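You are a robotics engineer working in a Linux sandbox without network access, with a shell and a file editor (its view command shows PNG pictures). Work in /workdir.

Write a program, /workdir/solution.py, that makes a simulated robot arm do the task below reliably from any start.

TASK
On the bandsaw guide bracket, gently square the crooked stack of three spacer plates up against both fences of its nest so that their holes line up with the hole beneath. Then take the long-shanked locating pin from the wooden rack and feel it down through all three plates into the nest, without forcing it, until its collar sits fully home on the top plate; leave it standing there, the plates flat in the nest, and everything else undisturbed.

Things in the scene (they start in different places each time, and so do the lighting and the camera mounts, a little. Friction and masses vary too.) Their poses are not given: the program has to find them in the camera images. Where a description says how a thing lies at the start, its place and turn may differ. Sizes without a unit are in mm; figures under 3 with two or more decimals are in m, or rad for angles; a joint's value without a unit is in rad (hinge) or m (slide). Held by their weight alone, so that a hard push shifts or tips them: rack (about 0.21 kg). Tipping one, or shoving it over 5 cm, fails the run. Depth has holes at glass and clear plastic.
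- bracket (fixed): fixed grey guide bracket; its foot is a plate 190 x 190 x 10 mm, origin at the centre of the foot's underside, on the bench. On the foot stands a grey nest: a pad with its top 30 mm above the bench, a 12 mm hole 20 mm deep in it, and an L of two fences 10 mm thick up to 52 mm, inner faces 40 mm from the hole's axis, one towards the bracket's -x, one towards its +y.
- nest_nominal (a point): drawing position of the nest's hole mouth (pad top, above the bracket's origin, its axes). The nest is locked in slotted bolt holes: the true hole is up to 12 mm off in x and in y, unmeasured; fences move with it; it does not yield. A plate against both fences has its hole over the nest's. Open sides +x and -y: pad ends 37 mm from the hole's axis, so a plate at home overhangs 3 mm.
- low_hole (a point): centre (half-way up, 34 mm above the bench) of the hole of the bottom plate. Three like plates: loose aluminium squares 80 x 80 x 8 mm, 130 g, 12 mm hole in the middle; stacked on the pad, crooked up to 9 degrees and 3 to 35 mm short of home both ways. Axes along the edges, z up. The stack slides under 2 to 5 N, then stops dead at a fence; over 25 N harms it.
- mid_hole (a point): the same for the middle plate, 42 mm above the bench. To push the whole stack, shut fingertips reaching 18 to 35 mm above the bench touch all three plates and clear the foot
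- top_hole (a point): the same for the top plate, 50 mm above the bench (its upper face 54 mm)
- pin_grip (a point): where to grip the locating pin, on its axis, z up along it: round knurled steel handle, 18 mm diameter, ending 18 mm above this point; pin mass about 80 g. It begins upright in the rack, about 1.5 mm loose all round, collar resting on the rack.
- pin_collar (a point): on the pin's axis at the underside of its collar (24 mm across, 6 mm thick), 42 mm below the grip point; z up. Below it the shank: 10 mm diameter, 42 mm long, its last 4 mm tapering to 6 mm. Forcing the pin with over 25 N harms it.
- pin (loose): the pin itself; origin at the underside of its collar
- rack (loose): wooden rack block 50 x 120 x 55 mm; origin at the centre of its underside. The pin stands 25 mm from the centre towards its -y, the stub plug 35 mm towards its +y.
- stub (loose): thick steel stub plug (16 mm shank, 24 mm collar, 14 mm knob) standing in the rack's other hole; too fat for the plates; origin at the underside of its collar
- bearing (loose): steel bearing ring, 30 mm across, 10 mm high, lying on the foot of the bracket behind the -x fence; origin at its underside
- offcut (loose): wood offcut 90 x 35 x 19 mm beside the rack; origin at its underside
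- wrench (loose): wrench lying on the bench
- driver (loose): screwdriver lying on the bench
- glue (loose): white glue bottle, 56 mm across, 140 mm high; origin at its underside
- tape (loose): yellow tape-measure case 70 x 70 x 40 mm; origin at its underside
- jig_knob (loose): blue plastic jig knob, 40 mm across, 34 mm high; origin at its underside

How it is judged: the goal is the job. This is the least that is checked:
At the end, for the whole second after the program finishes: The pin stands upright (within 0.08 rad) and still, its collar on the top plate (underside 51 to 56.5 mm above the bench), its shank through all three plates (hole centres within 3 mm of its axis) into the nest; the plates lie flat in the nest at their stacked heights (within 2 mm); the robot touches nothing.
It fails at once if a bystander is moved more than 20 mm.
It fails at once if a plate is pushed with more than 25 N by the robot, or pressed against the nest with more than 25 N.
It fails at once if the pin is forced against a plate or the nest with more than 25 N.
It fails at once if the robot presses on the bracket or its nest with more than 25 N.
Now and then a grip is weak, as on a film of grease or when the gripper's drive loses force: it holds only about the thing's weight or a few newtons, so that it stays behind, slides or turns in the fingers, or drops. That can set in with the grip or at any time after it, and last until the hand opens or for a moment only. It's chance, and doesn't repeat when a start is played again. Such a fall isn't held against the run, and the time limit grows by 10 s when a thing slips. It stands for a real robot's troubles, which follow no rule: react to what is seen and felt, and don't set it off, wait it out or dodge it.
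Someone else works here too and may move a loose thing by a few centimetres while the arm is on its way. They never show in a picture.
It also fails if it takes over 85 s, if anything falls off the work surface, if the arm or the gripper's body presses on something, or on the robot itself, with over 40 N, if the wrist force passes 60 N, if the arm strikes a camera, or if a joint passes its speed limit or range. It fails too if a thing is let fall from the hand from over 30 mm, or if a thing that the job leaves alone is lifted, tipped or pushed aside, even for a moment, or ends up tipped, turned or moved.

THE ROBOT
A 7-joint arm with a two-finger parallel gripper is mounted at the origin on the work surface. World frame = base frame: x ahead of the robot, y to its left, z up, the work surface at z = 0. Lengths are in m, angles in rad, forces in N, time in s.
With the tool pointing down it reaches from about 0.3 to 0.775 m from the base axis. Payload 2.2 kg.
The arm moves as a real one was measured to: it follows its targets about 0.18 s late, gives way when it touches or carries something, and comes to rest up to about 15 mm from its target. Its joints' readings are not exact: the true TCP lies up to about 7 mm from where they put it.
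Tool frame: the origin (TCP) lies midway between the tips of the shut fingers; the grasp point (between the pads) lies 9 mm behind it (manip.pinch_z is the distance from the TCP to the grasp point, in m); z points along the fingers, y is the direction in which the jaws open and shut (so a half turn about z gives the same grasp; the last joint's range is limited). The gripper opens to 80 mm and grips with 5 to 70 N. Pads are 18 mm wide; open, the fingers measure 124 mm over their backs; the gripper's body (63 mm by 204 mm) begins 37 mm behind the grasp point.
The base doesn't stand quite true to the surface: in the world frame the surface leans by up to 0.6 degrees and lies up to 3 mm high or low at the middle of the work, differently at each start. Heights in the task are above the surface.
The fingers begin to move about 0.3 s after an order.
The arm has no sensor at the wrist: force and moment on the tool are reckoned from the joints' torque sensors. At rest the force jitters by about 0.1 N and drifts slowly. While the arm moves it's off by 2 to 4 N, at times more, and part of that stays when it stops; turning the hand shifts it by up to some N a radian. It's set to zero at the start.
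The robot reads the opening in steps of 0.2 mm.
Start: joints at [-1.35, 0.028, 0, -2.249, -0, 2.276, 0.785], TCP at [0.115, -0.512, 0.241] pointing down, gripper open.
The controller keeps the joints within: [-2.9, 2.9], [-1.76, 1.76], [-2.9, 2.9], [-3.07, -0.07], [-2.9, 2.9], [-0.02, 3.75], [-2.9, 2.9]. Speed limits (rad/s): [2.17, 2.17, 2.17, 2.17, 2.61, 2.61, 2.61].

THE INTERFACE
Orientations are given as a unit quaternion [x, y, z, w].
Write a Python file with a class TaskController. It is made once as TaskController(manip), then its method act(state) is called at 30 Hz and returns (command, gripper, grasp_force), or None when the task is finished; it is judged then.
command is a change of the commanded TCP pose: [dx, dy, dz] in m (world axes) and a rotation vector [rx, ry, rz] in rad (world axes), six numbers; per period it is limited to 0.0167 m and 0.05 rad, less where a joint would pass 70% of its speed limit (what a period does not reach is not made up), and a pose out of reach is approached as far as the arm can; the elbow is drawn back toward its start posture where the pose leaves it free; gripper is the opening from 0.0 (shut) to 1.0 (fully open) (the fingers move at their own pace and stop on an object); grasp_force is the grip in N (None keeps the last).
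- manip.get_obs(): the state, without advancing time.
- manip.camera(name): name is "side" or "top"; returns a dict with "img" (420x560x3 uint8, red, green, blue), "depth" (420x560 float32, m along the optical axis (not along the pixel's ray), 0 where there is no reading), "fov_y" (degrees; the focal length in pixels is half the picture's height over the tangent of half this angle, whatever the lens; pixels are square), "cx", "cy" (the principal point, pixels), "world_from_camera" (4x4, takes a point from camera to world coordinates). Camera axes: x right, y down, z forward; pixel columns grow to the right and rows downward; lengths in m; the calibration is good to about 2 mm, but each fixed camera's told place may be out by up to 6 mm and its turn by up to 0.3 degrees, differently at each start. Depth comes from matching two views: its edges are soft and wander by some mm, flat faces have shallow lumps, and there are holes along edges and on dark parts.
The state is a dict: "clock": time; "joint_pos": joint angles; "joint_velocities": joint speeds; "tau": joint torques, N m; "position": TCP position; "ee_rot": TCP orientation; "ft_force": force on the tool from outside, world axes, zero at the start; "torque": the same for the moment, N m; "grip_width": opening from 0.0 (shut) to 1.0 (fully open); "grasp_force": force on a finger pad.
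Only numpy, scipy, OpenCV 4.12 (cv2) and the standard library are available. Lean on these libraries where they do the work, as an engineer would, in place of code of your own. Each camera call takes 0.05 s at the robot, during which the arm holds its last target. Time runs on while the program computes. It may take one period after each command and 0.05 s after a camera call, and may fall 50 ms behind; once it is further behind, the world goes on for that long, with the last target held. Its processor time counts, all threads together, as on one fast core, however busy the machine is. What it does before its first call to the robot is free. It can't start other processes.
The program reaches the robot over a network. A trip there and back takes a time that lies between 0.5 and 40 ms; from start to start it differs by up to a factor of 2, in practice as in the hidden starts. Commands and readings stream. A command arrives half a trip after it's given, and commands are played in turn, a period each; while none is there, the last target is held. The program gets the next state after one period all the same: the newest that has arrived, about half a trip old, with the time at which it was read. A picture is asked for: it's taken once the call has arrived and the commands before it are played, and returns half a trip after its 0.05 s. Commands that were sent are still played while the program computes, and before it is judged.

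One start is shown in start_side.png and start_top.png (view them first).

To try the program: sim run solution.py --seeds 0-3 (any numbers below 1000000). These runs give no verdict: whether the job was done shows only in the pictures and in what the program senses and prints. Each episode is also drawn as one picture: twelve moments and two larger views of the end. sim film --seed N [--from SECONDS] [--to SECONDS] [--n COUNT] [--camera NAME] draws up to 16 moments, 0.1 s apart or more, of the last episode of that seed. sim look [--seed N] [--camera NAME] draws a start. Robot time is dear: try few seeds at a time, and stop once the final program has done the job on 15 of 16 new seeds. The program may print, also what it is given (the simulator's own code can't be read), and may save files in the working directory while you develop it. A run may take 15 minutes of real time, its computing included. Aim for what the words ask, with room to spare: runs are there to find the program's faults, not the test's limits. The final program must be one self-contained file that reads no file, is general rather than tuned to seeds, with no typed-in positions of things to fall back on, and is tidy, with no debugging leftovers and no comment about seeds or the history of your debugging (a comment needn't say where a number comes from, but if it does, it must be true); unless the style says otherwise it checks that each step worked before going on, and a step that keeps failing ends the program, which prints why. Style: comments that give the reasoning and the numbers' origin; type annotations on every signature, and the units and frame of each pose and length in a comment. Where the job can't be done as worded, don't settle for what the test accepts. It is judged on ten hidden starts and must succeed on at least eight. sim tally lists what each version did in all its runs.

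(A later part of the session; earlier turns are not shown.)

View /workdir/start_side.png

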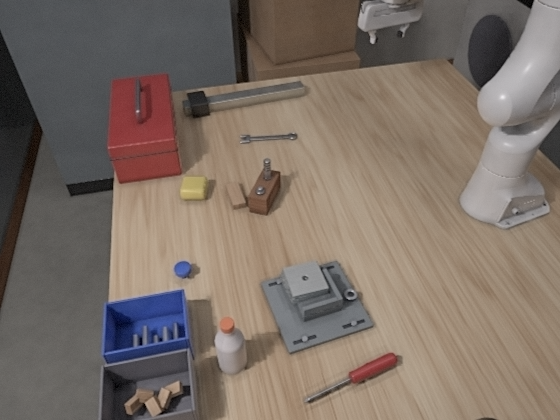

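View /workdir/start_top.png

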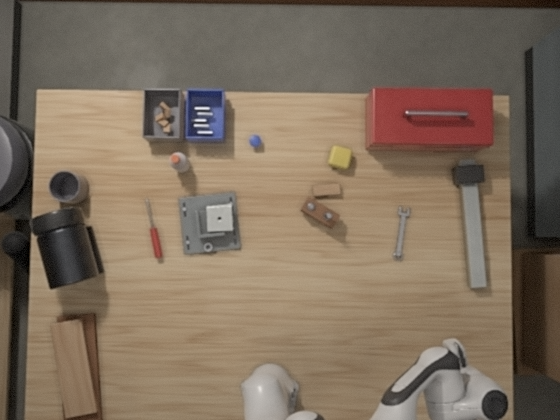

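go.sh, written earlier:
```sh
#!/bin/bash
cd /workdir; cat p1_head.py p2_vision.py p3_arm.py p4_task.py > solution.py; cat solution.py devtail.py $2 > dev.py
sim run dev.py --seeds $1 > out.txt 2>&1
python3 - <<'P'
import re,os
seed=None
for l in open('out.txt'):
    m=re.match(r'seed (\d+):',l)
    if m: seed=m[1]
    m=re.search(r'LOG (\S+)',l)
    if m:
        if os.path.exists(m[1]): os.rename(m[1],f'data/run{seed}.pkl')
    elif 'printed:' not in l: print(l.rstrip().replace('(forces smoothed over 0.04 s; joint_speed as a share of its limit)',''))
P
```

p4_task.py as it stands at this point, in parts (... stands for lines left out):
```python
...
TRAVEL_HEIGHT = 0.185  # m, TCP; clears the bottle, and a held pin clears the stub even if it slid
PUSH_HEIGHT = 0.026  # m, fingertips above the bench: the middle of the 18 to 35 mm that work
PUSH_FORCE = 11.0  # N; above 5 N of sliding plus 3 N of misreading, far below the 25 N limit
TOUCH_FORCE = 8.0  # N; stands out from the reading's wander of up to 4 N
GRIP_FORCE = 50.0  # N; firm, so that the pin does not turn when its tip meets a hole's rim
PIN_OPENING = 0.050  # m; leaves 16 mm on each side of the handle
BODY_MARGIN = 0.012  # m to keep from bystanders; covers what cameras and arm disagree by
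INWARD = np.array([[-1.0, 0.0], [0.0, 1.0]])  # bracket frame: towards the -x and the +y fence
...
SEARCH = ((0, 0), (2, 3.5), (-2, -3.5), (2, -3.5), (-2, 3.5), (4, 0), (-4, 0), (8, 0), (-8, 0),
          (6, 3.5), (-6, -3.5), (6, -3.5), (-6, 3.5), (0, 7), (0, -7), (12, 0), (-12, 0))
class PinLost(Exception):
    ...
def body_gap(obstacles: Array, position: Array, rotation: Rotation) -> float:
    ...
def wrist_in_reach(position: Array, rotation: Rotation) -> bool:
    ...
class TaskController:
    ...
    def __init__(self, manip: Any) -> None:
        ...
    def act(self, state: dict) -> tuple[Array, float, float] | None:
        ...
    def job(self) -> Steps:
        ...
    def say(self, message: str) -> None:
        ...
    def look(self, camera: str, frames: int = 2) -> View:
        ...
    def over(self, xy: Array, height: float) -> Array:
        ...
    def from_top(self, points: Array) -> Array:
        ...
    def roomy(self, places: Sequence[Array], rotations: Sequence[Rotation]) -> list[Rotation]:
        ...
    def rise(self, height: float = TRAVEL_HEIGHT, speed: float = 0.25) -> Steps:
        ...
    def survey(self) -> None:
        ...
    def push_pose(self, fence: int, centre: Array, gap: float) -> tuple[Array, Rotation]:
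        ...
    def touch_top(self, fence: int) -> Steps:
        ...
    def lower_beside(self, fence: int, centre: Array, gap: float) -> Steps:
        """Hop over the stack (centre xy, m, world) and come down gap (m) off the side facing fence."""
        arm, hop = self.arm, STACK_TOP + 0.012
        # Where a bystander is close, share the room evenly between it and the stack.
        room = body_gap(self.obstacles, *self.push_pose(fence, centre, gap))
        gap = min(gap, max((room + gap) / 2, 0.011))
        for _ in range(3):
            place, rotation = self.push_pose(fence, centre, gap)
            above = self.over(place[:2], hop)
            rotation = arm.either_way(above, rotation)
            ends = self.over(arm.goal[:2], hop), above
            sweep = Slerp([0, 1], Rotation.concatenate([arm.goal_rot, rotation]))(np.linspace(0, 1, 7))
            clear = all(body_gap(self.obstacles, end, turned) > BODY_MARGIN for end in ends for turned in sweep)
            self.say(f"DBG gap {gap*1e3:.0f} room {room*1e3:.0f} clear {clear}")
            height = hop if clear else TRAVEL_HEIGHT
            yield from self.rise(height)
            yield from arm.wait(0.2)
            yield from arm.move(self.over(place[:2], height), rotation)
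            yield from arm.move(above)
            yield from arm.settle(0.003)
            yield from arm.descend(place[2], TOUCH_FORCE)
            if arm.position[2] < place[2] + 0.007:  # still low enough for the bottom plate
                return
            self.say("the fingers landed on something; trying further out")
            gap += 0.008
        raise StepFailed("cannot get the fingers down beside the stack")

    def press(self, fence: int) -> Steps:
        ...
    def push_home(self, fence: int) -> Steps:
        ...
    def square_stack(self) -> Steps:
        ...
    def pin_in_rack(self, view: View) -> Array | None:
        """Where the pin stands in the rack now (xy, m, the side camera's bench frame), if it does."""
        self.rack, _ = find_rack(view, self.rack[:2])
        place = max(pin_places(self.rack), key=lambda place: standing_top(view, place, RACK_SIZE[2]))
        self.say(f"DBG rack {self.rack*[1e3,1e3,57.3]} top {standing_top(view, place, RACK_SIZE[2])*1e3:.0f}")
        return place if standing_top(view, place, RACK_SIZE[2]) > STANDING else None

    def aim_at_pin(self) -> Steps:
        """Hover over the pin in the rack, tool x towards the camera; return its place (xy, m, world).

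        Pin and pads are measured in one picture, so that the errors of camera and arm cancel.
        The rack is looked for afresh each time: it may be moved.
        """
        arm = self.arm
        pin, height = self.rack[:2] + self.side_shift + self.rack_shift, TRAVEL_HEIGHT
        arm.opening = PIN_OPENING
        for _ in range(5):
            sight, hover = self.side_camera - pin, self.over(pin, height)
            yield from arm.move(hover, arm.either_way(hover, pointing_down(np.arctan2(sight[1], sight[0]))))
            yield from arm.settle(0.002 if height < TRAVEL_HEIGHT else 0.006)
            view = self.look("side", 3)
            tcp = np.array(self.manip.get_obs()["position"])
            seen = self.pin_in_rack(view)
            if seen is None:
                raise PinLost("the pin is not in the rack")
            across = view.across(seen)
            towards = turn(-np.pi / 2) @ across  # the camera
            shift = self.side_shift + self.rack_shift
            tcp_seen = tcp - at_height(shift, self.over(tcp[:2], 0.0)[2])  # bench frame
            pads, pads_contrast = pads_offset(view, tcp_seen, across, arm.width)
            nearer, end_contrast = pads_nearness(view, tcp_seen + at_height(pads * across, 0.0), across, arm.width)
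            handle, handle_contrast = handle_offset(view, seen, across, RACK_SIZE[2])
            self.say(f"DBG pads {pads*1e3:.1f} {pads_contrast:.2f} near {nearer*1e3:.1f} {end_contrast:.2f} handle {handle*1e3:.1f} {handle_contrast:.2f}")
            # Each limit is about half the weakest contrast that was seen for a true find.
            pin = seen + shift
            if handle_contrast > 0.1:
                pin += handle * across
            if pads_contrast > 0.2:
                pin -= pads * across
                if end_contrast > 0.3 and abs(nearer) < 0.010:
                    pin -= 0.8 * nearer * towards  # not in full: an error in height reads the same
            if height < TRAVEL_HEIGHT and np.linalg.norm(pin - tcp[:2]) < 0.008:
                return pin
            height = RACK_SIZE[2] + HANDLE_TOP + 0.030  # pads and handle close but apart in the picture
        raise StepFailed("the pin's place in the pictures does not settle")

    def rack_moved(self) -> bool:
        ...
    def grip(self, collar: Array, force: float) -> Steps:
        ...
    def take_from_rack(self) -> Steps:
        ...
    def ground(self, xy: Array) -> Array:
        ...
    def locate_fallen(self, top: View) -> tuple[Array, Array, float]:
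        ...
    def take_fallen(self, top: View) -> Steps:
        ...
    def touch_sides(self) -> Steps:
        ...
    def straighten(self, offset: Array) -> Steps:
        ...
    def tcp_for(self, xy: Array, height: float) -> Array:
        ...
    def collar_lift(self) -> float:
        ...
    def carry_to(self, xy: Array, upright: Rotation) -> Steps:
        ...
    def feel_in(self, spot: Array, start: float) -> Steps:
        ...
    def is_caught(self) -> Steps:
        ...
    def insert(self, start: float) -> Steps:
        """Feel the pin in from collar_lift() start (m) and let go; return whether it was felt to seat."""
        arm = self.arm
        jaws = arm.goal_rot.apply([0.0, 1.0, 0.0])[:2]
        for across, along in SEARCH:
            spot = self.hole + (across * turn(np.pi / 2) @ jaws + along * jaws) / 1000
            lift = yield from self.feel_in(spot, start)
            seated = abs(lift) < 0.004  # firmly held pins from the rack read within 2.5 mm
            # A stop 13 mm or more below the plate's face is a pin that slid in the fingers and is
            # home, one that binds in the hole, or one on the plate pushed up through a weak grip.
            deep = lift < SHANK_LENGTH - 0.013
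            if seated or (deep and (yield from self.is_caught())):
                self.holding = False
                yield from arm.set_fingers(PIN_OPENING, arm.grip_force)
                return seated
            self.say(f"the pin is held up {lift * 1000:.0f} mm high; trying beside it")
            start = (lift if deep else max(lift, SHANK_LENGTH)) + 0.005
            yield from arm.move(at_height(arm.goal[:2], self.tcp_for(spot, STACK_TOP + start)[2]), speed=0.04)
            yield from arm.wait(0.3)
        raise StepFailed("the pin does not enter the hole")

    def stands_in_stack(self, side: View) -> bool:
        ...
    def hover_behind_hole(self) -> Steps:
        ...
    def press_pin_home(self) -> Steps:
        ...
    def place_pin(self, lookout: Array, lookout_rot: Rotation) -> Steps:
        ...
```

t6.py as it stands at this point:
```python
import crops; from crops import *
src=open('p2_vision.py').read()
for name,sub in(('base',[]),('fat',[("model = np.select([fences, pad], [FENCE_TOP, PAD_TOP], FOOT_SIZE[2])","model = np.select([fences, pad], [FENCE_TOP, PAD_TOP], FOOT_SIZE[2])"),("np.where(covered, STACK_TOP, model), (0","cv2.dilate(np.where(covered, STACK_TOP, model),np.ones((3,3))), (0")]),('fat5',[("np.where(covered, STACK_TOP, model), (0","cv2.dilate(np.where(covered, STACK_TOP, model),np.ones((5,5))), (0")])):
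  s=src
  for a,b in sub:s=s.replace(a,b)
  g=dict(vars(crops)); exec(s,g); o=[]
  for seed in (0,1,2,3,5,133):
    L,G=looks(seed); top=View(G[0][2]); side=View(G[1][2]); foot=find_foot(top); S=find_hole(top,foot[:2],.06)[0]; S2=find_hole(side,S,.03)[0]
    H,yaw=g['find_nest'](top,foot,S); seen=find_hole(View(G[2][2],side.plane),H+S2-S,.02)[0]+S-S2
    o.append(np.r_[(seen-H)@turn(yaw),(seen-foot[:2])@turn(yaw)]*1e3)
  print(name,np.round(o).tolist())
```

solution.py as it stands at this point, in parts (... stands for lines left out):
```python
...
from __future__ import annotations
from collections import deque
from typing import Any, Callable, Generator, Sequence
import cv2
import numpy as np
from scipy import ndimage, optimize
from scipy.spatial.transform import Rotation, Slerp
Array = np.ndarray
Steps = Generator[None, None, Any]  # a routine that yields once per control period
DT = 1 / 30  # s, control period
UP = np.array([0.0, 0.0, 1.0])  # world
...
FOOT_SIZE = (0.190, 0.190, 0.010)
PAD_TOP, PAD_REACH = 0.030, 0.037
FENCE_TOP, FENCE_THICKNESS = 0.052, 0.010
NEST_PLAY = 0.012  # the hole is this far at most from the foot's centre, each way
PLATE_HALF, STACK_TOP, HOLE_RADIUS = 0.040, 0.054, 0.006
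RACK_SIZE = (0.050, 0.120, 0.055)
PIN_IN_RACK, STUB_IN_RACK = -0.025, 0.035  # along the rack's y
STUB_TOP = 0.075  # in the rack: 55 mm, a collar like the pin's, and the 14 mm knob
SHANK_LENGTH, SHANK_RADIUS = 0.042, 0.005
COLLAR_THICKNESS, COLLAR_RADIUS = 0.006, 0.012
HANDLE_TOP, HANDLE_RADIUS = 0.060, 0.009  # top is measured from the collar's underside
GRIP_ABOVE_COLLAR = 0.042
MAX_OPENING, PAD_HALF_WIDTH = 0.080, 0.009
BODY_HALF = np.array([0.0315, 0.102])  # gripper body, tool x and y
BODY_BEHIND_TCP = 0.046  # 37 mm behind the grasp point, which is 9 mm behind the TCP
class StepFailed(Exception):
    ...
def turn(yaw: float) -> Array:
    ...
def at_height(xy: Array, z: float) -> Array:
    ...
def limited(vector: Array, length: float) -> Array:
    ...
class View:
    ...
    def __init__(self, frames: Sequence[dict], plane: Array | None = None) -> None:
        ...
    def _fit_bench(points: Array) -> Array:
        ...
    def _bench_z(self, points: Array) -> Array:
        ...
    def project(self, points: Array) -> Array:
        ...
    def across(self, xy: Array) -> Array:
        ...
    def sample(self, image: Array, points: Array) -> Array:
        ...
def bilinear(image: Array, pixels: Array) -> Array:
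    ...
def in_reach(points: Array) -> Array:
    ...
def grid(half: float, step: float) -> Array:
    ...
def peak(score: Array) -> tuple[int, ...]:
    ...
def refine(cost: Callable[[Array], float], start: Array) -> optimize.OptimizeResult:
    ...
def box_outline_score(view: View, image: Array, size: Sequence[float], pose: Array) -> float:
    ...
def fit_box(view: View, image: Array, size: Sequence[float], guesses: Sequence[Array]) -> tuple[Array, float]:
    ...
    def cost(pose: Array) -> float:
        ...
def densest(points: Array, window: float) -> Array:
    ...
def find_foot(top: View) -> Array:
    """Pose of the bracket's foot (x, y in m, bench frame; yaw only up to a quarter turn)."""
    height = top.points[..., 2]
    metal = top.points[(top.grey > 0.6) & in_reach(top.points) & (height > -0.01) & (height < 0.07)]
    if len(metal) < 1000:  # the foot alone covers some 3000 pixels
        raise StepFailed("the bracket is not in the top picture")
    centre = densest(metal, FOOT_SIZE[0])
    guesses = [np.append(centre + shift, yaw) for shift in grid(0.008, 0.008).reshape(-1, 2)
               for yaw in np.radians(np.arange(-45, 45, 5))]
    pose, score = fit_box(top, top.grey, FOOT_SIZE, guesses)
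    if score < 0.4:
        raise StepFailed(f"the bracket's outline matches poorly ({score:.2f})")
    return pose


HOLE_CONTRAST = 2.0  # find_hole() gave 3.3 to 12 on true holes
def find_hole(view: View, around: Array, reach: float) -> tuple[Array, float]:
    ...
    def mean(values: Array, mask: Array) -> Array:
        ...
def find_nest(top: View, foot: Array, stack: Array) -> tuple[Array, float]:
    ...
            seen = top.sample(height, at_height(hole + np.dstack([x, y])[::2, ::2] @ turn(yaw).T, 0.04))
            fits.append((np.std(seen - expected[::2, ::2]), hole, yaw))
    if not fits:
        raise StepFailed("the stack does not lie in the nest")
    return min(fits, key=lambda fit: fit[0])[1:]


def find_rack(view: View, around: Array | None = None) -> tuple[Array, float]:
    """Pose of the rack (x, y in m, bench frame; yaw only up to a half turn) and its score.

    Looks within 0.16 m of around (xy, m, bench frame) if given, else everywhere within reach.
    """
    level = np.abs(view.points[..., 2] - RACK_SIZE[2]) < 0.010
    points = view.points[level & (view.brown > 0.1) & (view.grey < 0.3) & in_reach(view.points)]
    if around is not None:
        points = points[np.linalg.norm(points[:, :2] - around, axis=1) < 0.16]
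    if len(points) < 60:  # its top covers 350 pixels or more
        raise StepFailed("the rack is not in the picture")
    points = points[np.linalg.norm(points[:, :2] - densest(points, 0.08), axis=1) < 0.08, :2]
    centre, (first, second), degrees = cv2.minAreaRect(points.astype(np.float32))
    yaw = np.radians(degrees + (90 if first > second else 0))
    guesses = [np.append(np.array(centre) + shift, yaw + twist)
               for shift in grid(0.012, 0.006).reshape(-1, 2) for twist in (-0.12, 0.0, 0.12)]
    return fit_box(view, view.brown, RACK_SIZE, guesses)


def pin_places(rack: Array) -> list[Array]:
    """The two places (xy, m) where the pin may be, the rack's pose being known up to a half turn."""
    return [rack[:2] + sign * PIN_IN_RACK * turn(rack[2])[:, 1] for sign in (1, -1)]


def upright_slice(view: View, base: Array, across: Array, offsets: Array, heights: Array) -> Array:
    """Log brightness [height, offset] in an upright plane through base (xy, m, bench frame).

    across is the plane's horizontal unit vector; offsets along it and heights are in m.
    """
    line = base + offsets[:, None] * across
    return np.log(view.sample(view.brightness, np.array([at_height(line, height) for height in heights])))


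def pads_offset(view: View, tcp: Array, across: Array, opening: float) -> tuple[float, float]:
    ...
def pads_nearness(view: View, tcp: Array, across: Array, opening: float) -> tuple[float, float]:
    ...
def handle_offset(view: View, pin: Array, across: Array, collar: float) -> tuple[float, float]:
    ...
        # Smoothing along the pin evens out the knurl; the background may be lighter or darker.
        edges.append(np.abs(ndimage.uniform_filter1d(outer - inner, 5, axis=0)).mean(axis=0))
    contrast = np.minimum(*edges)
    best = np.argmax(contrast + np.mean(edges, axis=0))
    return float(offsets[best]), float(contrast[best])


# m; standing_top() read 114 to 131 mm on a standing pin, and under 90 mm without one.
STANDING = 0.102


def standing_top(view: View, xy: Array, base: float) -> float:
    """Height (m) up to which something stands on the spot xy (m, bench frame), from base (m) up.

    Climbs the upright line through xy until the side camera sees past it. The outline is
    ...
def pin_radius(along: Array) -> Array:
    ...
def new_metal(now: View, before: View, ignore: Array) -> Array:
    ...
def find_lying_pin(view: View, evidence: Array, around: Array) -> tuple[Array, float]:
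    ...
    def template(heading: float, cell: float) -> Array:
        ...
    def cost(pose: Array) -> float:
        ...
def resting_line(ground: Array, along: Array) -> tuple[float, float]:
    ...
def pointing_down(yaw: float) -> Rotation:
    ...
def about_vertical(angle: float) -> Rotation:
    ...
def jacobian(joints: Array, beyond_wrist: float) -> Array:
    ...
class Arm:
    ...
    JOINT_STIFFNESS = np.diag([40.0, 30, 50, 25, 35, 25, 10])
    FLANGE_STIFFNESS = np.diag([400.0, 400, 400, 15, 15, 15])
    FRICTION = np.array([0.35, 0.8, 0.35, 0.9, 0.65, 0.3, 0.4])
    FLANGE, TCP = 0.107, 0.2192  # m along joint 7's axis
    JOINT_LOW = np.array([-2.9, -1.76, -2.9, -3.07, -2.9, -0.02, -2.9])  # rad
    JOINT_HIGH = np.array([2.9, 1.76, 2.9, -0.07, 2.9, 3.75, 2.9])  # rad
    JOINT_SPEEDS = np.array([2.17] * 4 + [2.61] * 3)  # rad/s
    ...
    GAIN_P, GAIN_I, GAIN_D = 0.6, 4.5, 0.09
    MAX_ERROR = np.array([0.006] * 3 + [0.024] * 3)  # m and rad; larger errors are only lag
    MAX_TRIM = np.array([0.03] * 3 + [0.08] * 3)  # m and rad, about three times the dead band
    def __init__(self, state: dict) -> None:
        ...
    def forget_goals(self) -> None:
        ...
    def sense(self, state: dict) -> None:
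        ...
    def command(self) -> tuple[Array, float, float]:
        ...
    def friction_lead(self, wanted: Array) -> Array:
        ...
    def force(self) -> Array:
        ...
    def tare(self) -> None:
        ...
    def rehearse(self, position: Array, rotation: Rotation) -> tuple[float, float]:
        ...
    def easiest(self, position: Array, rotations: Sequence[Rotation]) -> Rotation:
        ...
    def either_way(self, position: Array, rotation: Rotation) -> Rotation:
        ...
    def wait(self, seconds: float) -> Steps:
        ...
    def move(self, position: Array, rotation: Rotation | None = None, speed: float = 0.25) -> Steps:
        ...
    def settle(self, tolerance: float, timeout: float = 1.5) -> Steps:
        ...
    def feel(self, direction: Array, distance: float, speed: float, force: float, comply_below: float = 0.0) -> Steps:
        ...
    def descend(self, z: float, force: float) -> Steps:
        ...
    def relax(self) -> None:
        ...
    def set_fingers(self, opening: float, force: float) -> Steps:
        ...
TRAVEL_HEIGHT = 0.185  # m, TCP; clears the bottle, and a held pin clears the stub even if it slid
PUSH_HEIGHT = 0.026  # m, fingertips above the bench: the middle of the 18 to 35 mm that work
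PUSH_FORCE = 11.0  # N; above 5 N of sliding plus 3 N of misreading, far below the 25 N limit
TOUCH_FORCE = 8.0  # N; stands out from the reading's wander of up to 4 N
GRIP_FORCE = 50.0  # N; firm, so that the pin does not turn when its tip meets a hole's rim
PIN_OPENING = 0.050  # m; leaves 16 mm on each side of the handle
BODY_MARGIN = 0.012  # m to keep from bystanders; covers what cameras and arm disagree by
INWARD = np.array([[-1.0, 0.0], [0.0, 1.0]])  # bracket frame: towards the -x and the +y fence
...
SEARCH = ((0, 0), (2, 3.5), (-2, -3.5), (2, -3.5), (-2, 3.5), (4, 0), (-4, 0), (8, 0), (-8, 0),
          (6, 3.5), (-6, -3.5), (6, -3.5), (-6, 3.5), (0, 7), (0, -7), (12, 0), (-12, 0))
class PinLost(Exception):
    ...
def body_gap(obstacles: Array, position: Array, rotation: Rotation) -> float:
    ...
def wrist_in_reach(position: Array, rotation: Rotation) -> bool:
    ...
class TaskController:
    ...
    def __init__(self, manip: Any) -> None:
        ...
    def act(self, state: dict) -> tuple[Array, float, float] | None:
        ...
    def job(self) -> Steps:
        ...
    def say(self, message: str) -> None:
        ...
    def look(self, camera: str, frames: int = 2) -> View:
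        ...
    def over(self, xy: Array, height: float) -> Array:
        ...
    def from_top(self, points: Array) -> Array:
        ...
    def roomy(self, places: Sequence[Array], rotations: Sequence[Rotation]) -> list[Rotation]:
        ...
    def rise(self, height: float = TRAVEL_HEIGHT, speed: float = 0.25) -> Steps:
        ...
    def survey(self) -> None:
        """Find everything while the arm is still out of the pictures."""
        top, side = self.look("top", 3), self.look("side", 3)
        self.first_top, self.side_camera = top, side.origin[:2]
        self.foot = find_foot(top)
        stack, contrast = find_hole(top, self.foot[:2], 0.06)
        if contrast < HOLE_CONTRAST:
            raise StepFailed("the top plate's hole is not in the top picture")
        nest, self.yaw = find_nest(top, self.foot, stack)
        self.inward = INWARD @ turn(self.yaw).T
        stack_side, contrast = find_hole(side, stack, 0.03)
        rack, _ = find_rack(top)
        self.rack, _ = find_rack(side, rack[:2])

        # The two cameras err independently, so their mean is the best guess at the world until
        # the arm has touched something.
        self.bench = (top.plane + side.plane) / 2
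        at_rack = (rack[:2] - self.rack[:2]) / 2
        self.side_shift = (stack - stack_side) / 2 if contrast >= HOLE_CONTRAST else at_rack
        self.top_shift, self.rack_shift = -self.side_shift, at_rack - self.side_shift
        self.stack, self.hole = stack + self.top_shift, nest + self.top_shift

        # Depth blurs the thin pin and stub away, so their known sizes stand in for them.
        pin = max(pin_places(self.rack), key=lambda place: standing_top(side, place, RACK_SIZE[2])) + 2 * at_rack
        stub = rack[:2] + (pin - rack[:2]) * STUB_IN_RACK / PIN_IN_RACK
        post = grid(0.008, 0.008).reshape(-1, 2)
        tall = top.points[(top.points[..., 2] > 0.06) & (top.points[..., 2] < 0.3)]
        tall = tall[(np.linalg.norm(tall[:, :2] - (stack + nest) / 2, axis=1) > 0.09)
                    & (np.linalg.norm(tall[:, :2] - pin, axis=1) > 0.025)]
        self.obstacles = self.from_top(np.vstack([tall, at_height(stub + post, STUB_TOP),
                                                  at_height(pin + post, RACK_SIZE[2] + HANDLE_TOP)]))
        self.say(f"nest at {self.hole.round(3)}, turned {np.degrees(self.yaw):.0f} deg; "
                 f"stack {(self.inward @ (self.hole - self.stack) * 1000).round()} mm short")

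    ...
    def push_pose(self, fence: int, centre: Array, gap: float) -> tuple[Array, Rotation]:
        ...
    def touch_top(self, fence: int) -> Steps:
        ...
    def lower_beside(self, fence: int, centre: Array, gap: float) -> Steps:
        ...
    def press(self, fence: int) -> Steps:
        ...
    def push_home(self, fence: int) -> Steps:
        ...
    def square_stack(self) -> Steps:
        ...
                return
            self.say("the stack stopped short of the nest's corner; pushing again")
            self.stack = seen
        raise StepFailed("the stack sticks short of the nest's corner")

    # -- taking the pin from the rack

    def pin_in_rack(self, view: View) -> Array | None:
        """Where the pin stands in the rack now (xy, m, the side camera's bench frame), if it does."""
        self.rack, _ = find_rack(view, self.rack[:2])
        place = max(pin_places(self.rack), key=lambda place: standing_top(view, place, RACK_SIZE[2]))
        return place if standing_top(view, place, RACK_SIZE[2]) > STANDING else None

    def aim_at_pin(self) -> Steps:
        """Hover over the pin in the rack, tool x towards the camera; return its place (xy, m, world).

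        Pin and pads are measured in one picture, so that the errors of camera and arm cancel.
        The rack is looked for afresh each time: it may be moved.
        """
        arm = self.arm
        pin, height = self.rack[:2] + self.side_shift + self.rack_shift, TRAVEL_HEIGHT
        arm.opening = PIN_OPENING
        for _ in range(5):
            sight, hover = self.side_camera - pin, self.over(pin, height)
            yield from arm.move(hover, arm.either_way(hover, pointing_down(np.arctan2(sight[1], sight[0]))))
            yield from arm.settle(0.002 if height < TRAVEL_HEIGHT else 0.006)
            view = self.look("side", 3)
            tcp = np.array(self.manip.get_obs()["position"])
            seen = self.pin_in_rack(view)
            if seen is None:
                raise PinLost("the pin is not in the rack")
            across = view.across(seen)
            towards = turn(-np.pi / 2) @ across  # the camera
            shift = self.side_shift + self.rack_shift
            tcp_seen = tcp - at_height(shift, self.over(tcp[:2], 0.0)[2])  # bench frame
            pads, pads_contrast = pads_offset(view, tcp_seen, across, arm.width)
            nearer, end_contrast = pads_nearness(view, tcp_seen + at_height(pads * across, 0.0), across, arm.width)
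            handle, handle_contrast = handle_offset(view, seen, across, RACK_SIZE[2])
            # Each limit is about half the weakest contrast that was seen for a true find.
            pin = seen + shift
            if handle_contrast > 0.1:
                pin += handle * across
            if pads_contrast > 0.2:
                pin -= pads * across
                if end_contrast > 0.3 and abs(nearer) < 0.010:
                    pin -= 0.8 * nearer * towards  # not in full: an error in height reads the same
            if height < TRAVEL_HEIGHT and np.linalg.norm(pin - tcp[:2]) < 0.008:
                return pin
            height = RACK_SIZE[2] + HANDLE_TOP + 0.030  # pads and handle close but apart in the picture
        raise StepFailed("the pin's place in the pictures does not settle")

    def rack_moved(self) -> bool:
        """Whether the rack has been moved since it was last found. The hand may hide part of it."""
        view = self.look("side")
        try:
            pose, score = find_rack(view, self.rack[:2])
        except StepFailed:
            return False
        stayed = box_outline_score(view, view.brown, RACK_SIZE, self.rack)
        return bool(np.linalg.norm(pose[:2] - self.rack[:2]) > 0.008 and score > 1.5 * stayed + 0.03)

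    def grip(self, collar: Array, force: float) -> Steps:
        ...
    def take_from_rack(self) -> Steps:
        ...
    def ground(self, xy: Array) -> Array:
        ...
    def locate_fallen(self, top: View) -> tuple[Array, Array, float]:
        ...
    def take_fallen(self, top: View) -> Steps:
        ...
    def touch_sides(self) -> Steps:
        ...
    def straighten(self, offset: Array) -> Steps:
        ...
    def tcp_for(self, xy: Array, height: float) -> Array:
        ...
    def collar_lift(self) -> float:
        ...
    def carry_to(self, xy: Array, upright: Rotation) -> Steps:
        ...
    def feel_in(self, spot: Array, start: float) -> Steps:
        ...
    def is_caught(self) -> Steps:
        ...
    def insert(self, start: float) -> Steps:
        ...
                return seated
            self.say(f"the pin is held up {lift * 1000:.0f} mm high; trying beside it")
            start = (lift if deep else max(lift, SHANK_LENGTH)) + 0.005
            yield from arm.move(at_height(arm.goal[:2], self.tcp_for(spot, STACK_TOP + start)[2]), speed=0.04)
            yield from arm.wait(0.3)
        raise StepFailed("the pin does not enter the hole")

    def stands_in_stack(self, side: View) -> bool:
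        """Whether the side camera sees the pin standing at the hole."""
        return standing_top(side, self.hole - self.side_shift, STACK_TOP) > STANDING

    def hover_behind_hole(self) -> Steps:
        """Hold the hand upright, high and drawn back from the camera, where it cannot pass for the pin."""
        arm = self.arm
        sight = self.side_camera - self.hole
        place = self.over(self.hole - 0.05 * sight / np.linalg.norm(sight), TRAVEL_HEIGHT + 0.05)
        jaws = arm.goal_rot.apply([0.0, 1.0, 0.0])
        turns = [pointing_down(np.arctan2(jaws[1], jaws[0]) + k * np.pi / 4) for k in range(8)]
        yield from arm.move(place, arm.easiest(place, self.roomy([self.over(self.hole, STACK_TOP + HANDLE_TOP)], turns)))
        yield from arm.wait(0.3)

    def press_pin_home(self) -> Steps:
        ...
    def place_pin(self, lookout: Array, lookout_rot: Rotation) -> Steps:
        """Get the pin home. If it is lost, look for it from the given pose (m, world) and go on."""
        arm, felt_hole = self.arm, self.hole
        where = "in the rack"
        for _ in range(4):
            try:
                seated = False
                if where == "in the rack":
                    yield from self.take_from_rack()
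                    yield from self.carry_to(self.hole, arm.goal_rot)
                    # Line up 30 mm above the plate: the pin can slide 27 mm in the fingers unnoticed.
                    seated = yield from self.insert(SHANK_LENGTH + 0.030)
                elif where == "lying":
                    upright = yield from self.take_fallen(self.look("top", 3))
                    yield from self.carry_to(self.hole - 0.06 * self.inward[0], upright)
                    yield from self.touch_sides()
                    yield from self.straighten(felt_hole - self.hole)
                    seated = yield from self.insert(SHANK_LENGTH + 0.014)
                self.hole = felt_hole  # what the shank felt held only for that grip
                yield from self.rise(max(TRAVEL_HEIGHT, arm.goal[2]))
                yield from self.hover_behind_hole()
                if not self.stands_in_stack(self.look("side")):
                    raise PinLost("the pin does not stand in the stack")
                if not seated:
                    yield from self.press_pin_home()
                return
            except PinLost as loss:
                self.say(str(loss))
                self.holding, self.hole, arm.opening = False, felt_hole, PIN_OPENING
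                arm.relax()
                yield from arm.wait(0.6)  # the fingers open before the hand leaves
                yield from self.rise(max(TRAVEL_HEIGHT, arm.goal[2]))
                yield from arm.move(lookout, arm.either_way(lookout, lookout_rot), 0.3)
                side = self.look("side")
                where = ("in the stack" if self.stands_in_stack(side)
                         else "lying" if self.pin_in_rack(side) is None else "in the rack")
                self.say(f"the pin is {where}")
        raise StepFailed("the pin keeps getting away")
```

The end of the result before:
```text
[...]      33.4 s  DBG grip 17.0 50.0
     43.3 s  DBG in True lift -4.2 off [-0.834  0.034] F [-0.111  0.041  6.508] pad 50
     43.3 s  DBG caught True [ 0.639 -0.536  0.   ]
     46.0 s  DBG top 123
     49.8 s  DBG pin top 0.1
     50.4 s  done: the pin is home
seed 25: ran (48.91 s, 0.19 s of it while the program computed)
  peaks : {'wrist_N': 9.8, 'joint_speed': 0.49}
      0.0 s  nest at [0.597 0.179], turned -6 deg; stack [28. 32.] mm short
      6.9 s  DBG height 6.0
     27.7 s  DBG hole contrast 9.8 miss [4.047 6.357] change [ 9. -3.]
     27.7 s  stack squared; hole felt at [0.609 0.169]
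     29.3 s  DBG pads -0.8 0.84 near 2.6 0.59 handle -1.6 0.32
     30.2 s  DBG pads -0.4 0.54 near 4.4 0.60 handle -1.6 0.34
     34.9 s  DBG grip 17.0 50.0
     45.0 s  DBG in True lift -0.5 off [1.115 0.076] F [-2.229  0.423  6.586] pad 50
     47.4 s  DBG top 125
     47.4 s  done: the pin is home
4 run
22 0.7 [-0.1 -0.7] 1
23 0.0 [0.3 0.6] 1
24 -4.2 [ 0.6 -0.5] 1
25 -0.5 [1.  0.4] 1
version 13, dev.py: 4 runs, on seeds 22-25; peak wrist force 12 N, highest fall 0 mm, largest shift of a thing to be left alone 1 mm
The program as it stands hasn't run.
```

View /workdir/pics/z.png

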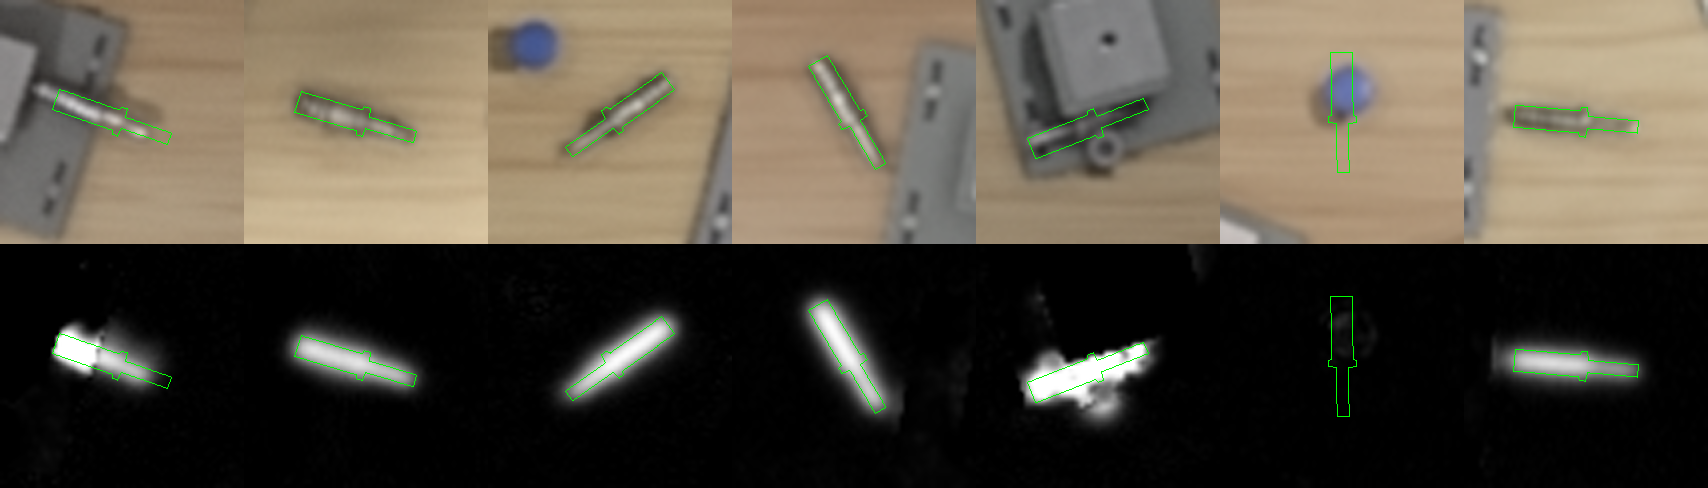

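```bash
cd /workdir; python3 - <<'E'
s=open('p4_task.py').read()
a=s.index("            across = view.across(seen)"); b=s.index("            if height < TRAVEL_HEIGHT and np")
s=s[:a]+'''            self.calibrate_on_pads(view, tcp)
            across = view.across(seen)
            handle, contrast = handle_offset(view, seen, across, RACK_SIZE[2])
            self.say(f"DBG handle {handle*1e3:.1f} {contrast:.2f}")
            pin = seen + self.side_shift + self.rack_shift + (handle * across if contrast > 0.1 else 0.0)
'''+s[b:]
s=s.replace("    def aim_at_pin(",'''    def calibrate_on_pads(self, view: View, tcp: Array) -> None:
        """Correct rack_shift by where the side camera sees the open pads, the TCP (m, world) given."""
        tcp_seen = tcp - at_height(self.side_shift + self.rack_shift, self.over(tcp[:2], 0.0)[2])  # bench frame
        across = view.across(tcp_seen[:2])
        towards_camera = turn(-np.pi / 2) @ across
        # The limits on contrast are about half the weakest that true finds have shown.
        aside, contrast = pads_offset(view, tcp_seen, across, self.arm.width)
        if contrast < 0.2:
            return
        self.rack_shift = self.rack_shift - aside * across
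        nearer, contrast = pads_nearness(view, tcp_seen + at_height(aside * across, 0.0), across, self.arm.width)
        self.say(f"DBG pads {aside*1e3:.1f} near {nearer*1e3:.1f} {contrast:.2f}")
        if contrast > 0.3 and abs(nearer) < 0.009:  # further off, it is an edge in the background
            # Not in full, since an error in height reads just the same.
            self.rack_shift = self.rack_shift - 0.7 * nearer * towards_camera

    def aim_at_pin(''')
s=s.replace("""        # Where a bystander is close, share the room evenly between it and the stack.
""","""        # Where a bystander is close, share the room between it and the stack. Keep 14 mm even
        # so: the cameras were seen to be 10 mm out, and landing on the overhang would tip it.
""").replace("max((room + gap) / 2, 0.011)","max((room + gap) / 2, 0.014)")
s=s.replace("seated = abs(lift) < 0.004  # firmly held pins from the rack read within 2.5 mm","seated = abs(lift) < 0.005  # the readings' error in height differs from rack to nest")
open('p4_task.py','w').write(s)
E
cat > exp4.py <<'E'

_B2=TaskController
class TaskController(_B2):
    def job(self):
        self.survey(); t=self.first_top; s=self.look('side',1)
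        print('SC foot %.2f hole %.1f %.1f rack %.2f %.2f'%(box_outline_score(t,t.grey,FOOT_SIZE,self.foot),find_hole(t,self.foot[:2],.06)[1],find_hole(s,self.stack-self.side_shift,.02)[1],find_rack(t)[1],find_rack(s,self.rack[:2])[1]),sorted(round(standing_top(s,p,.055)*1e3) for p in pin_places(self.rack)),(self.side_shift*1e3).round(),(self.rack_shift*1e3).round(),[round(1e3*body_gap(self.obstacles,*self.push_pose(k,self.stack,.02))) for k in(0,1)])
        return
        yield
    def dump(s): pass
E
./go.sh 100-131 exp4.py | grep -v -e peaks -e drawn | tr -d '\n' | sed 's/seed /\n/g; s/ran ([^)]*)//g; s/  */ /g'; echo
cat > exp5.py <<'E'

_B2=TaskController
class TaskController(_B2):
    once=True
    def survey(self):
        super().survey(); self.rack=self.rack+[.03,-.025,.2]; self.stack=self.stack+[.012,-.015]
    def aim_at_pin(self):
        p=yield from super().aim_at_pin()
        if self.once: self.once=False; self.rack=self.rack+[.025,.01,0]; p=p+[.025,.01]
        return p
    def insert(self,start):
        self.arm.grip_force=5.; self.hole=self.hole+[.0035,.003]
        return (yield from super().insert(start))
E
./go.sh 26 exp5.py
```

```text

100: 0.0 s nest at [0.597 0.131], turned -21 deg; stack [22. 19.] mm short SC foot 0.47 hole 5.3 8.7 rack 0.29 0.53 [80, 124] [-4. -5.] [1. 0.] [106, 97]
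101: 0.0 s nest at [ 0.568 -0.162], turned 4 deg; stack [ 6. 14.] mm short SC foot 0.56 hole 6.6 7.7 rack 0.42 0.43 [83, 129] [1. 3.] [1. 1.] [108, 107]
102: 0.0 s nest at [0.541 0.185], turned -9 deg; stack [17. 14.] mm short SC foot 0.50 hole 8.8 8.5 rack 0.29 0.34 [84, 121] [2. 6.] [1. 1.] [62, 136]
103: 0.0 s nest at [ 0.458 -0.226], turned 16 deg; stack [24. 17.] mm short SC foot 0.50 hole 4.5 6.8 rack 0.42 0.43 [85, 125] [3. 6.] [ 2. -0.] [169, 168]
104: 0.0 s nest at [0.504 0.099], turned -17 deg; stack [25. 22.] mm short SC foot 0.57 hole 9.3 16.3 rack 0.53 0.58 [84, 126] [-1. 1.] [1. 1.] [15, 14]
105: 0.0 s nest at [0.626 0.198], turned -0 deg; stack [17. 23.] mm short SC foot 0.53 hole 10.0 13.0 rack 0.56 0.61 [83, 122] [6. 6.] [-1. 1.] [41, 180]
106: 0.0 s nest at [ 0.552 -0.209], turned -2 deg; stack [10. 30.] mm short SC foot 0.63 hole 8.3 5.8 rack 0.39 0.41 [84, 121] [-2. -1.] [1. 0.] [123, 122]
107: 0.0 s nest at [0.48 0.035], turned 11 deg; stack [13. 21.] mm short SC foot 0.54 hole 6.8 7.0 rack 0.56 0.67 [82, 124] [ 1. -6.] [-1. -0.] [110, 111]
108: 0.0 s nest at [0.596 0.169], turned -7 deg; stack [13. 11.] mm short SC foot 0.59 hole 11.5 9.1 rack 0.33 0.40 [84, 125] [-3. -4.] [-1. -0.] [33, 133]
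109: 0.0 s nest at [ 0.554 -0.224], turned -8 deg; stack [ 8. 14.] mm short SC foot 0.56 hole 7.9 6.7 rack 0.44 0.48 [84, 126] [ 0. -6.] [ 1. -1.] [126, 125]
110: 0.0 s nest at [ 0.395 -0.228], turned 0 deg; stack [32. 20.] mm short SC foot 0.47 hole 7.8 6.6 rack 0.38 0.45 [79, 130] [-9. 3.] [0. 2.] [242, 169]
111: 0.0 s nest at [0.514 0.203], turned 7 deg; stack [16. 21.] mm short SC foot 0.52 hole 6.6 10.4 rack 0.52 0.60 [99, 122] [-3. -3.] [-2. -0.] [62, 112]
112: 0.0 s nest at [0.49 0.052], turned -22 deg; stack [31. 7.] mm short SC foot 0.44 hole 8.4 9.7 rack 0.50 0.47 [129, 163] [2. 7.] [1. 3.] [134, 135]
113: 0.0 s nest at [0.487 0.246], turned 5 deg; stack [11. 24.] mm short SC foot 0.53 hole 6.3 7.7 rack 0.48 0.54 [82, 130] [1. 1.] [-0. 1.] [115, 87]
114: 0.0 s nest at [ 0.566 -0.106], turned 9 deg; stack [13. 19.] mm short SC foot 0.55 hole 7.7 4.9 rack 0.52 0.53 [79, 125] [-2. -4.] [ 0. -0.] [139, 140]
115: 0.0 s nest at [ 0.602 -0.158], turned 15 deg; stack [11. 24.] mm short SC foot 0.60 hole 8.8 5.9 rack 0.40 0.51 [79, 128] [-1. 5.] [0. 0.] [81, 82]
116: 0.0 s nest at [0.517 0.081], turned 20 deg; stack [35. 31.] mm short SC foot 0.47 hole 8.2 9.5 rack 0.38 0.59 [79, 125] [-4. 1.] [ 1. -1.] [149, 157]
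117: 0.0 s nest at [0.466 0.161], turned -7 deg; stack [22. 10.] mm short SC foot 0.56 hole 7.0 8.6 rack 0.38 0.35 [86, 127] [-1. 3.] [-1. 3.] [102, 86]
118: 0.0 s nest at [ 0.635 -0.15 ], turned -13 deg; stack [19. 20.] mm short SC foot 0.52 hole 7.8 6.4 rack 0.53 0.59 [83, 130] [-3. 3.] [-0. -1.] [64, 62]
119: 0.0 s nest at [0.509 0.177], turned -16 deg; stack [20. 23.] mm short SC foot 0.57 hole 8.2 8.5 rack 0.37 0.53 [103, 127] [0. 1.] [0. 2.] [61, 150]
120: 0.0 s nest at [0.48 0.118], turned 7 deg; stack [ 6. 31.] mm short SC foot 0.54 hole 8.8 12.3 rack 0.43 0.51 [88, 129] [-1. -3.] [0. 1.] [123, 165]
121: 0.0 s nest at [0.568 0.105], turned 3 deg; stack [12. 12.] mm short SC foot 0.42 hole 8.2 13.1 rack 0.49 0.57 [79, 126] [-6. -5.] [-1. 2.] [36, 138]
122: 0.0 s nest at [0.607 0.219], turned -14 deg; stack [10. 15.] mm short SC foot 0.51 hole 10.0 8.8 rack 0.20 0.34 [96, 128] [-4. 2.] [-1. 0.] [63, 165]
123: 0.0 s nest at [ 0.534 -0.241], turned -15 deg; stack [12. 12.] mm short SC foot 0.57 hole 8.7 5.2 rack 0.33 0.45 [79, 132] [3. 3.] [-1. 1.] [145, 148]
124: 0.0 s nest at [ 0.633 -0.188], turned 11 deg; stack [22. 19.] mm short SC foot 0.55 hole 10.4 7.7 rack 0.48 0.49 [87, 132] [ 9. -3.] [1. 1.] [27, 28]
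125: 0.0 s nest at [0.479 0.184], turned -15 deg; stack [20. 32.] mm short SC foot 0.44 hole 7.0 9.8 rack 0.43 0.55 [81, 131] [-2. -3.] [ 2. -0.] [87, 189]
126: 0.0 s nest at [0.582 0.231], turned 22 deg; stack [23. 31.] mm short SC foot 0.50 hole 9.3 11.6 rack 0.63 0.70 [79, 123] [-1. -2.] [-0. 2.] [22, 87]
127: 0.0 s nest at [0.439 0.192], turned 19 deg; stack [20. 15.] mm short SC foot 0.45 hole 8.8 10.2 rack 0.35 0.45 [83, 122] [3. 3.] [0. 0.] [146, 171]
128: 0.0 s nest at [ 0.432 -0.21 ], turned -4 deg; stack [32. 24.] mm short SC foot 0.50 hole 5.3 5.7 rack 0.45 0.58 [84, 127] [0. 1.] [-1. 0.] [159, 200]
129: 0.0 s nest at [ 0.629 -0.187], turned 18 deg; stack [22. 21.] mm short SC foot 0.60 hole 7.5 6.8 rack 0.51 0.48 [88, 129] [0. 2.] [-0. 1.] [40, 41]
130: 0.0 s nest at [ 0.629 -0.271], turned -5 deg; stack [13. 11.] mm short SC foot 0.52 hole 8.9 3.7 rack 0.58 0.56 [79, 130] [-1. 6.] [ 0. -2.] [37, 35]
131: 0.0 s nest at [0.468 0.127], turned -16 deg; stack [ 8. 17.] mm short SC foot 0.47 hole 4.8 6.8 rack 0.62 0.65 [79, 123] [-1. -3.] [1. 1.] [43, 44]32 run
seed 26: ran (61.32 s, 0.3 s of it while the program computed)
  peaks : {'wrist_N': 11.22, 'joint_speed': 0.52}
      0.0 s  nest at [0.594 0.077], turned 9 deg; stack [28. 30.] mm short
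      3.5 s  DBG again [-13.  15.] 8.4
      3.5 s  the stack has been moved
      6.0 s  DBG height 8.2
      6.0 s  DBG gap 20 room 123 clear True
     12.4 s  DBG press 1 17.8
     12.4 s  DBG gap 20 room 120 clear True
     20.2 s  DBG press 0 17.2
     20.2 s  DBG gap 9 room 137 clear True
     26.0 s  DBG press 1 0.1
     27.1 s  DBG hole contrast 9.2 miss [3.99  5.777] change [ 7. -5.]
     27.1 s  stack squared; hole felt at [0.606 0.067]
     28.9 s  DBG rack [ 460.031 -208.2    156.228] top 125
     28.9 s  DBG pads -2.8 near 2.3 3.39
     28.9 s  DBG handle 0.4 0.66
     30.2 s  DBG rack [ 459.985 -208.393  156.216] top 125
     30.2 s  DBG pads -0.6 near -3.1 1.87
     30.2 s  DBG handle 0.4 0.79
     32.3 s  the pin is not between the fingers as planned; looking again
     34.7 s  DBG rack [ 459.78  -208.791  156.127] top 121
     34.7 s  DBG pads 1.4 near 2.1 2.18
     34.7 s  DBG handle 0.2 0.64
     36.0 s  DBG rack [ 460.03  -209.112  156.347] top 124
     36.0 s  DBG pads -2.0 near -1.3 0.64
     36.0 s  DBG handle 0.6 0.70
     41.2 s  DBG grip 17.0 49.9
     48.4 s  DBG in True lift 41.8 off [-0.689  0.129] F [-0.724 -0.259  6.573] pad 5
     48.4 s  the pin is held up 42 mm high; trying beside it
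     50.5 s  DBG in True lift 41.7 off [1.316 3.4  ] F [-1.073 -0.226  6.575] pad 5
     50.5 s  the pin is held up 42 mm high; trying beside it
     52.8 s  DBG in True lift 41.8 off [-2.794 -3.654] F [ 1.644 -1.458  6.341] pad 5
     52.8 s  the pin is held up 42 mm high; trying beside it
     57.4 s  DBG in True lift 0.1 off [ 1.508 -3.304] F [-0.483  1.643  6.516] pad 5
     59.8 s  DBG top 123
     59.8 s  done: the pin is home
seed 26 drawn, picture: /workdir/pics/film_80_26.png
1 run
```

```bash
cd /workdir; python3 - <<'E'
s=open('p2_vision.py').read()
s=s.replace("    if score < 0.4:\n","    if score < 0.25:  # blurred colour holds a true match to 0.4 to 0.65\n")
s=s.replace('''def find_rack(view: View, around: Array | None = None) -> tuple[Array, float]:
    """Pose of the rack (x, y in m, bench frame; yaw only up to a half turn) and its score.

    Looks within 0.16 m of around (xy, m, bench frame) if given, else everywhere within reach.
    """''','''def find_rack(view: View, last: Array | None = None) -> tuple[Array, float]:
    """Pose of the rack (x, y in m, bench frame; yaw in rad) and its score.

    Given its last pose, looks within 0.16 m of that and keeps the sense of the yaw. Otherwise
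    looks everywhere within reach, and the yaw may be a half turn out.
    """''').replace("""    if around is not None:
        points = points[np.linalg.norm(points[:, :2] - around, axis=1) < 0.16]""","""    if last is not None:
        points = points[np.linalg.norm(points[:, :2] - last[:2], axis=1) < 0.16]""").replace("""(90 if first > second else 0))
""","""(90 if first > second else 0))
    if last is not None and np.cos(yaw - last[2]) < 0:
        yaw += np.pi
""")
a=s.index("def pin_places"); b=s.index("def upright_slice")
s=s[:a]+'''def on_rack(rack: Array, along: float) -> Array:
    """The place (xy, m, the frame of the rack's pose) at along (m) on the rack's y axis."""
    return rack[:2] + along * turn(rack[2])[:, 1]


TALL = 0.082  # m; height_near() read 93 mm or more on a standing pin, 73 mm or less on the stub


def height_near(top: View, xy: Array) -> float:
    """Height (m) that the top camera reads for what stands within 16 mm of xy (m, bench frame)."""
    heights = np.sort(top.points[np.linalg.norm(top.points[..., :2] - xy, axis=-1) < 0.016, 2])
    return float(heights[-5]) if len(heights) >= 5 else 0.0  # fifth highest, against stray readings


'''+s[b:]
s=s.replace("# m; standing_top() read 114 to 131 mm on a standing pin, and under 90 mm without one.\nSTANDING = 0.102","STANDING = 0.102  # m; standing_top() read 114 mm or more on a standing pin, under 90 mm on a bare hole")
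open('p2_vision.py','w').write(s)
s=open('p4_task.py').read()
s=s.replace("""        self.rack, _ = find_rack(side, rack[:2])

""","""        if height_near(top, on_rack(rack, -PIN_IN_RACK)) > height_near(top, on_rack(rack, PIN_IN_RACK)):
            rack[2] += np.pi  # the pin is the taller of the two
        self.say(f"DBG heights {height_near(top, on_rack(rack, PIN_IN_RACK))*1e3:.0f} {height_near(top, on_rack(rack, STUB_IN_RACK))*1e3:.0f} {height_near(top, on_rack(rack, -PIN_IN_RACK))*1e3:.0f} {height_near(top, stack)*1e3:.0f} yaw {np.degrees(rack[2])%360:.0f}")
        self.rack, _ = find_rack(side, rack)

""")
a=s.index("        pin = max(pin_places(self.rack)"); b=s.index("        post = grid")
s=s[:a]+"        pin, stub = on_rack(rack, PIN_IN_RACK), on_rack(rack, STUB_IN_RACK)\n"+s[b:]
a=s.index("    def pin_in_rack"); b=s.index("    def calibrate_on_pads")
s=s[:a]+s[b:]
s=s.replace("""            seen = self.pin_in_rack(view)
            if seen is None:
""","""            self.rack, _ = find_rack(view, self.rack)
            seen = on_rack(self.rack, PIN_IN_RACK)
            self.say(f"DBG rack {self.rack*[1e3,1e3,57.3]} top {standing_top(view, seen, RACK_SIZE[2])*1e3:.0f}")
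            if standing_top(view, seen, RACK_SIZE[2]) < STANDING:
""").replace("pin, height = self.rack[:2] + self.side_shift","pin, height = on_rack(self.rack, PIN_IN_RACK) + self.side_shift").replace("find_rack(view, self.rack[:2])","find_rack(view, self.rack)")
a=s.index("    def stands_in_stack"); b=s.index("    def hover_behind_hole")
s=s[:a]+'''    def whereabouts(self, top: View) -> str:
        """Where a lost pin is, from an unobstructed top view."""
        if height_near(top, self.hole - self.top_shift) > TALL:
            return "in the stack"
        rack, _ = find_rack(top, self.rack)
        return "in the rack" if height_near(top, on_rack(rack, PIN_IN_RACK)) > TALL else "lying"

'''+s[b:]
s=s.replace("""                if not self.stands_in_stack(self.look("side")):
""","""                if standing_top(self.look("side"), self.hole - self.side_shift, STACK_TOP) < STANDING:
""")
a=s.index("                side = self.look(\"side\")\n                where"); b=s.index("                self.say(f\"the pin is {where}\")")
s=s[:a]+"                top = self.look(\"top\", 3)\n                where = self.whereabouts(top)\n"+s[b:]
s=s.replace('self.take_fallen(self.look("top", 3))','self.take_fallen(top)').replace('        where = "in the rack"\n','        where, top = "in the rack", self.first_top\n')
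open('p4_task.py','w').write(s)
E
cat > exp4.py <<'E'

_B2=TaskController
class TaskController(_B2):
    def job(self):
        self.survey()
        return
        yield
    def dump(s): pass
E
./go.sh 108-123 exp4.py | grep -e heights -e rror -e giving; ./go.sh 16 exp3.py | grep -v -e drawn -e "DBG gap" -e "DBG again" -e "DBG press"; awk 'length>120' solution.py | wc -l; cat solution.py | sed -n '/^# ---.* task/,$p' | wc -l; wc -l solution.py
```

```text
      0.0 s  DBG heights 94 60 60 55 yaw 45
      0.0 s  DBG heights 100 62 62 57 yaw 9
      0.0 s  DBG heights 90 70 70 60 yaw 15
      0.0 s  DBG heights 94 60 60 52 yaw 20
      0.0 s  DBG heights 100 65 65 54 yaw 358
      0.0 s  DBG heights 95 61 60 58 yaw 355
      0.0 s  DBG heights 98 63 62 54 yaw 339
      0.0 s  DBG heights 93 66 66 56 yaw 18
      0.0 s  DBG heights 99 63 63 53 yaw 15
      0.0 s  DBG heights 93 66 63 56 yaw 11
      0.0 s  DBG heights 95 62 62 53 yaw 19
      0.0 s  DBG heights 92 62 62 58 yaw 322
      0.0 s  DBG heights 95 65 65 54 yaw 3
      0.0 s  DBG heights 91 68 67 57 yaw 359
      0.0 s  DBG heights 95 58 57 60 yaw 317
      0.0 s  DBG heights 94 61 61 58 yaw 347
seed 16: ran (72.65 s, 0.67 s of it while the program computed)
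  peaks : {'wrist_N': 11.57, 'joint_speed': 0.55}
      0.0 s  DBG heights 95 60 60 59 yaw 1
      0.0 s  nest at [ 0.459 -0.101], turned -8 deg; stack [23.  9.] mm short
      5.8 s  DBG height -1.2
     27.5 s  DBG hole contrast 12.6 miss [ 2.973 -2.059] change [2. 0.]
     27.5 s  stack squared; hole felt at [ 0.464 -0.099]
     29.4 s  DBG rack [504.486 195.989   0.725] top 122
     29.4 s  DBG pads -0.0 near -4.0 0.94
     29.4 s  DBG handle 0.2 0.56
     30.5 s  DBG rack [504.44  195.975 360.701] top 121
     30.5 s  DBG pads -1.0 near -1.8 2.13
     30.5 s  DBG handle -0.0 0.51
     35.7 s  DBG grip 17.0 50.0
     38.2 s  INJECT 0.91
     39.1 s  the pin slipped out of the fingers
     41.8 s  the pin is lying
     41.8 s  DBG lying [ 0.478 -0.28   1.712] 0.41
     41.8 s  DBG options [6, 6, 6, 6, 6, 6, 6, 6] ground 0.0 axis [-0.14   0.989 -0.055]
     47.8 s  DBG touched -2.2
     48.5 s  DBG grip 16.7 69.9
     57.4 s  DBG shank 5.1
     61.5 s  DBG shank -1.7
     62.4 s  DBG straighten 0.0
     68.1 s  DBG in True lift -4.8 off [-4.348 -0.181] F [-0.498 -3.082  6.589] pad 70
     71.1 s  done: the pin is home
1 run
1
607
1296 solution.py
```

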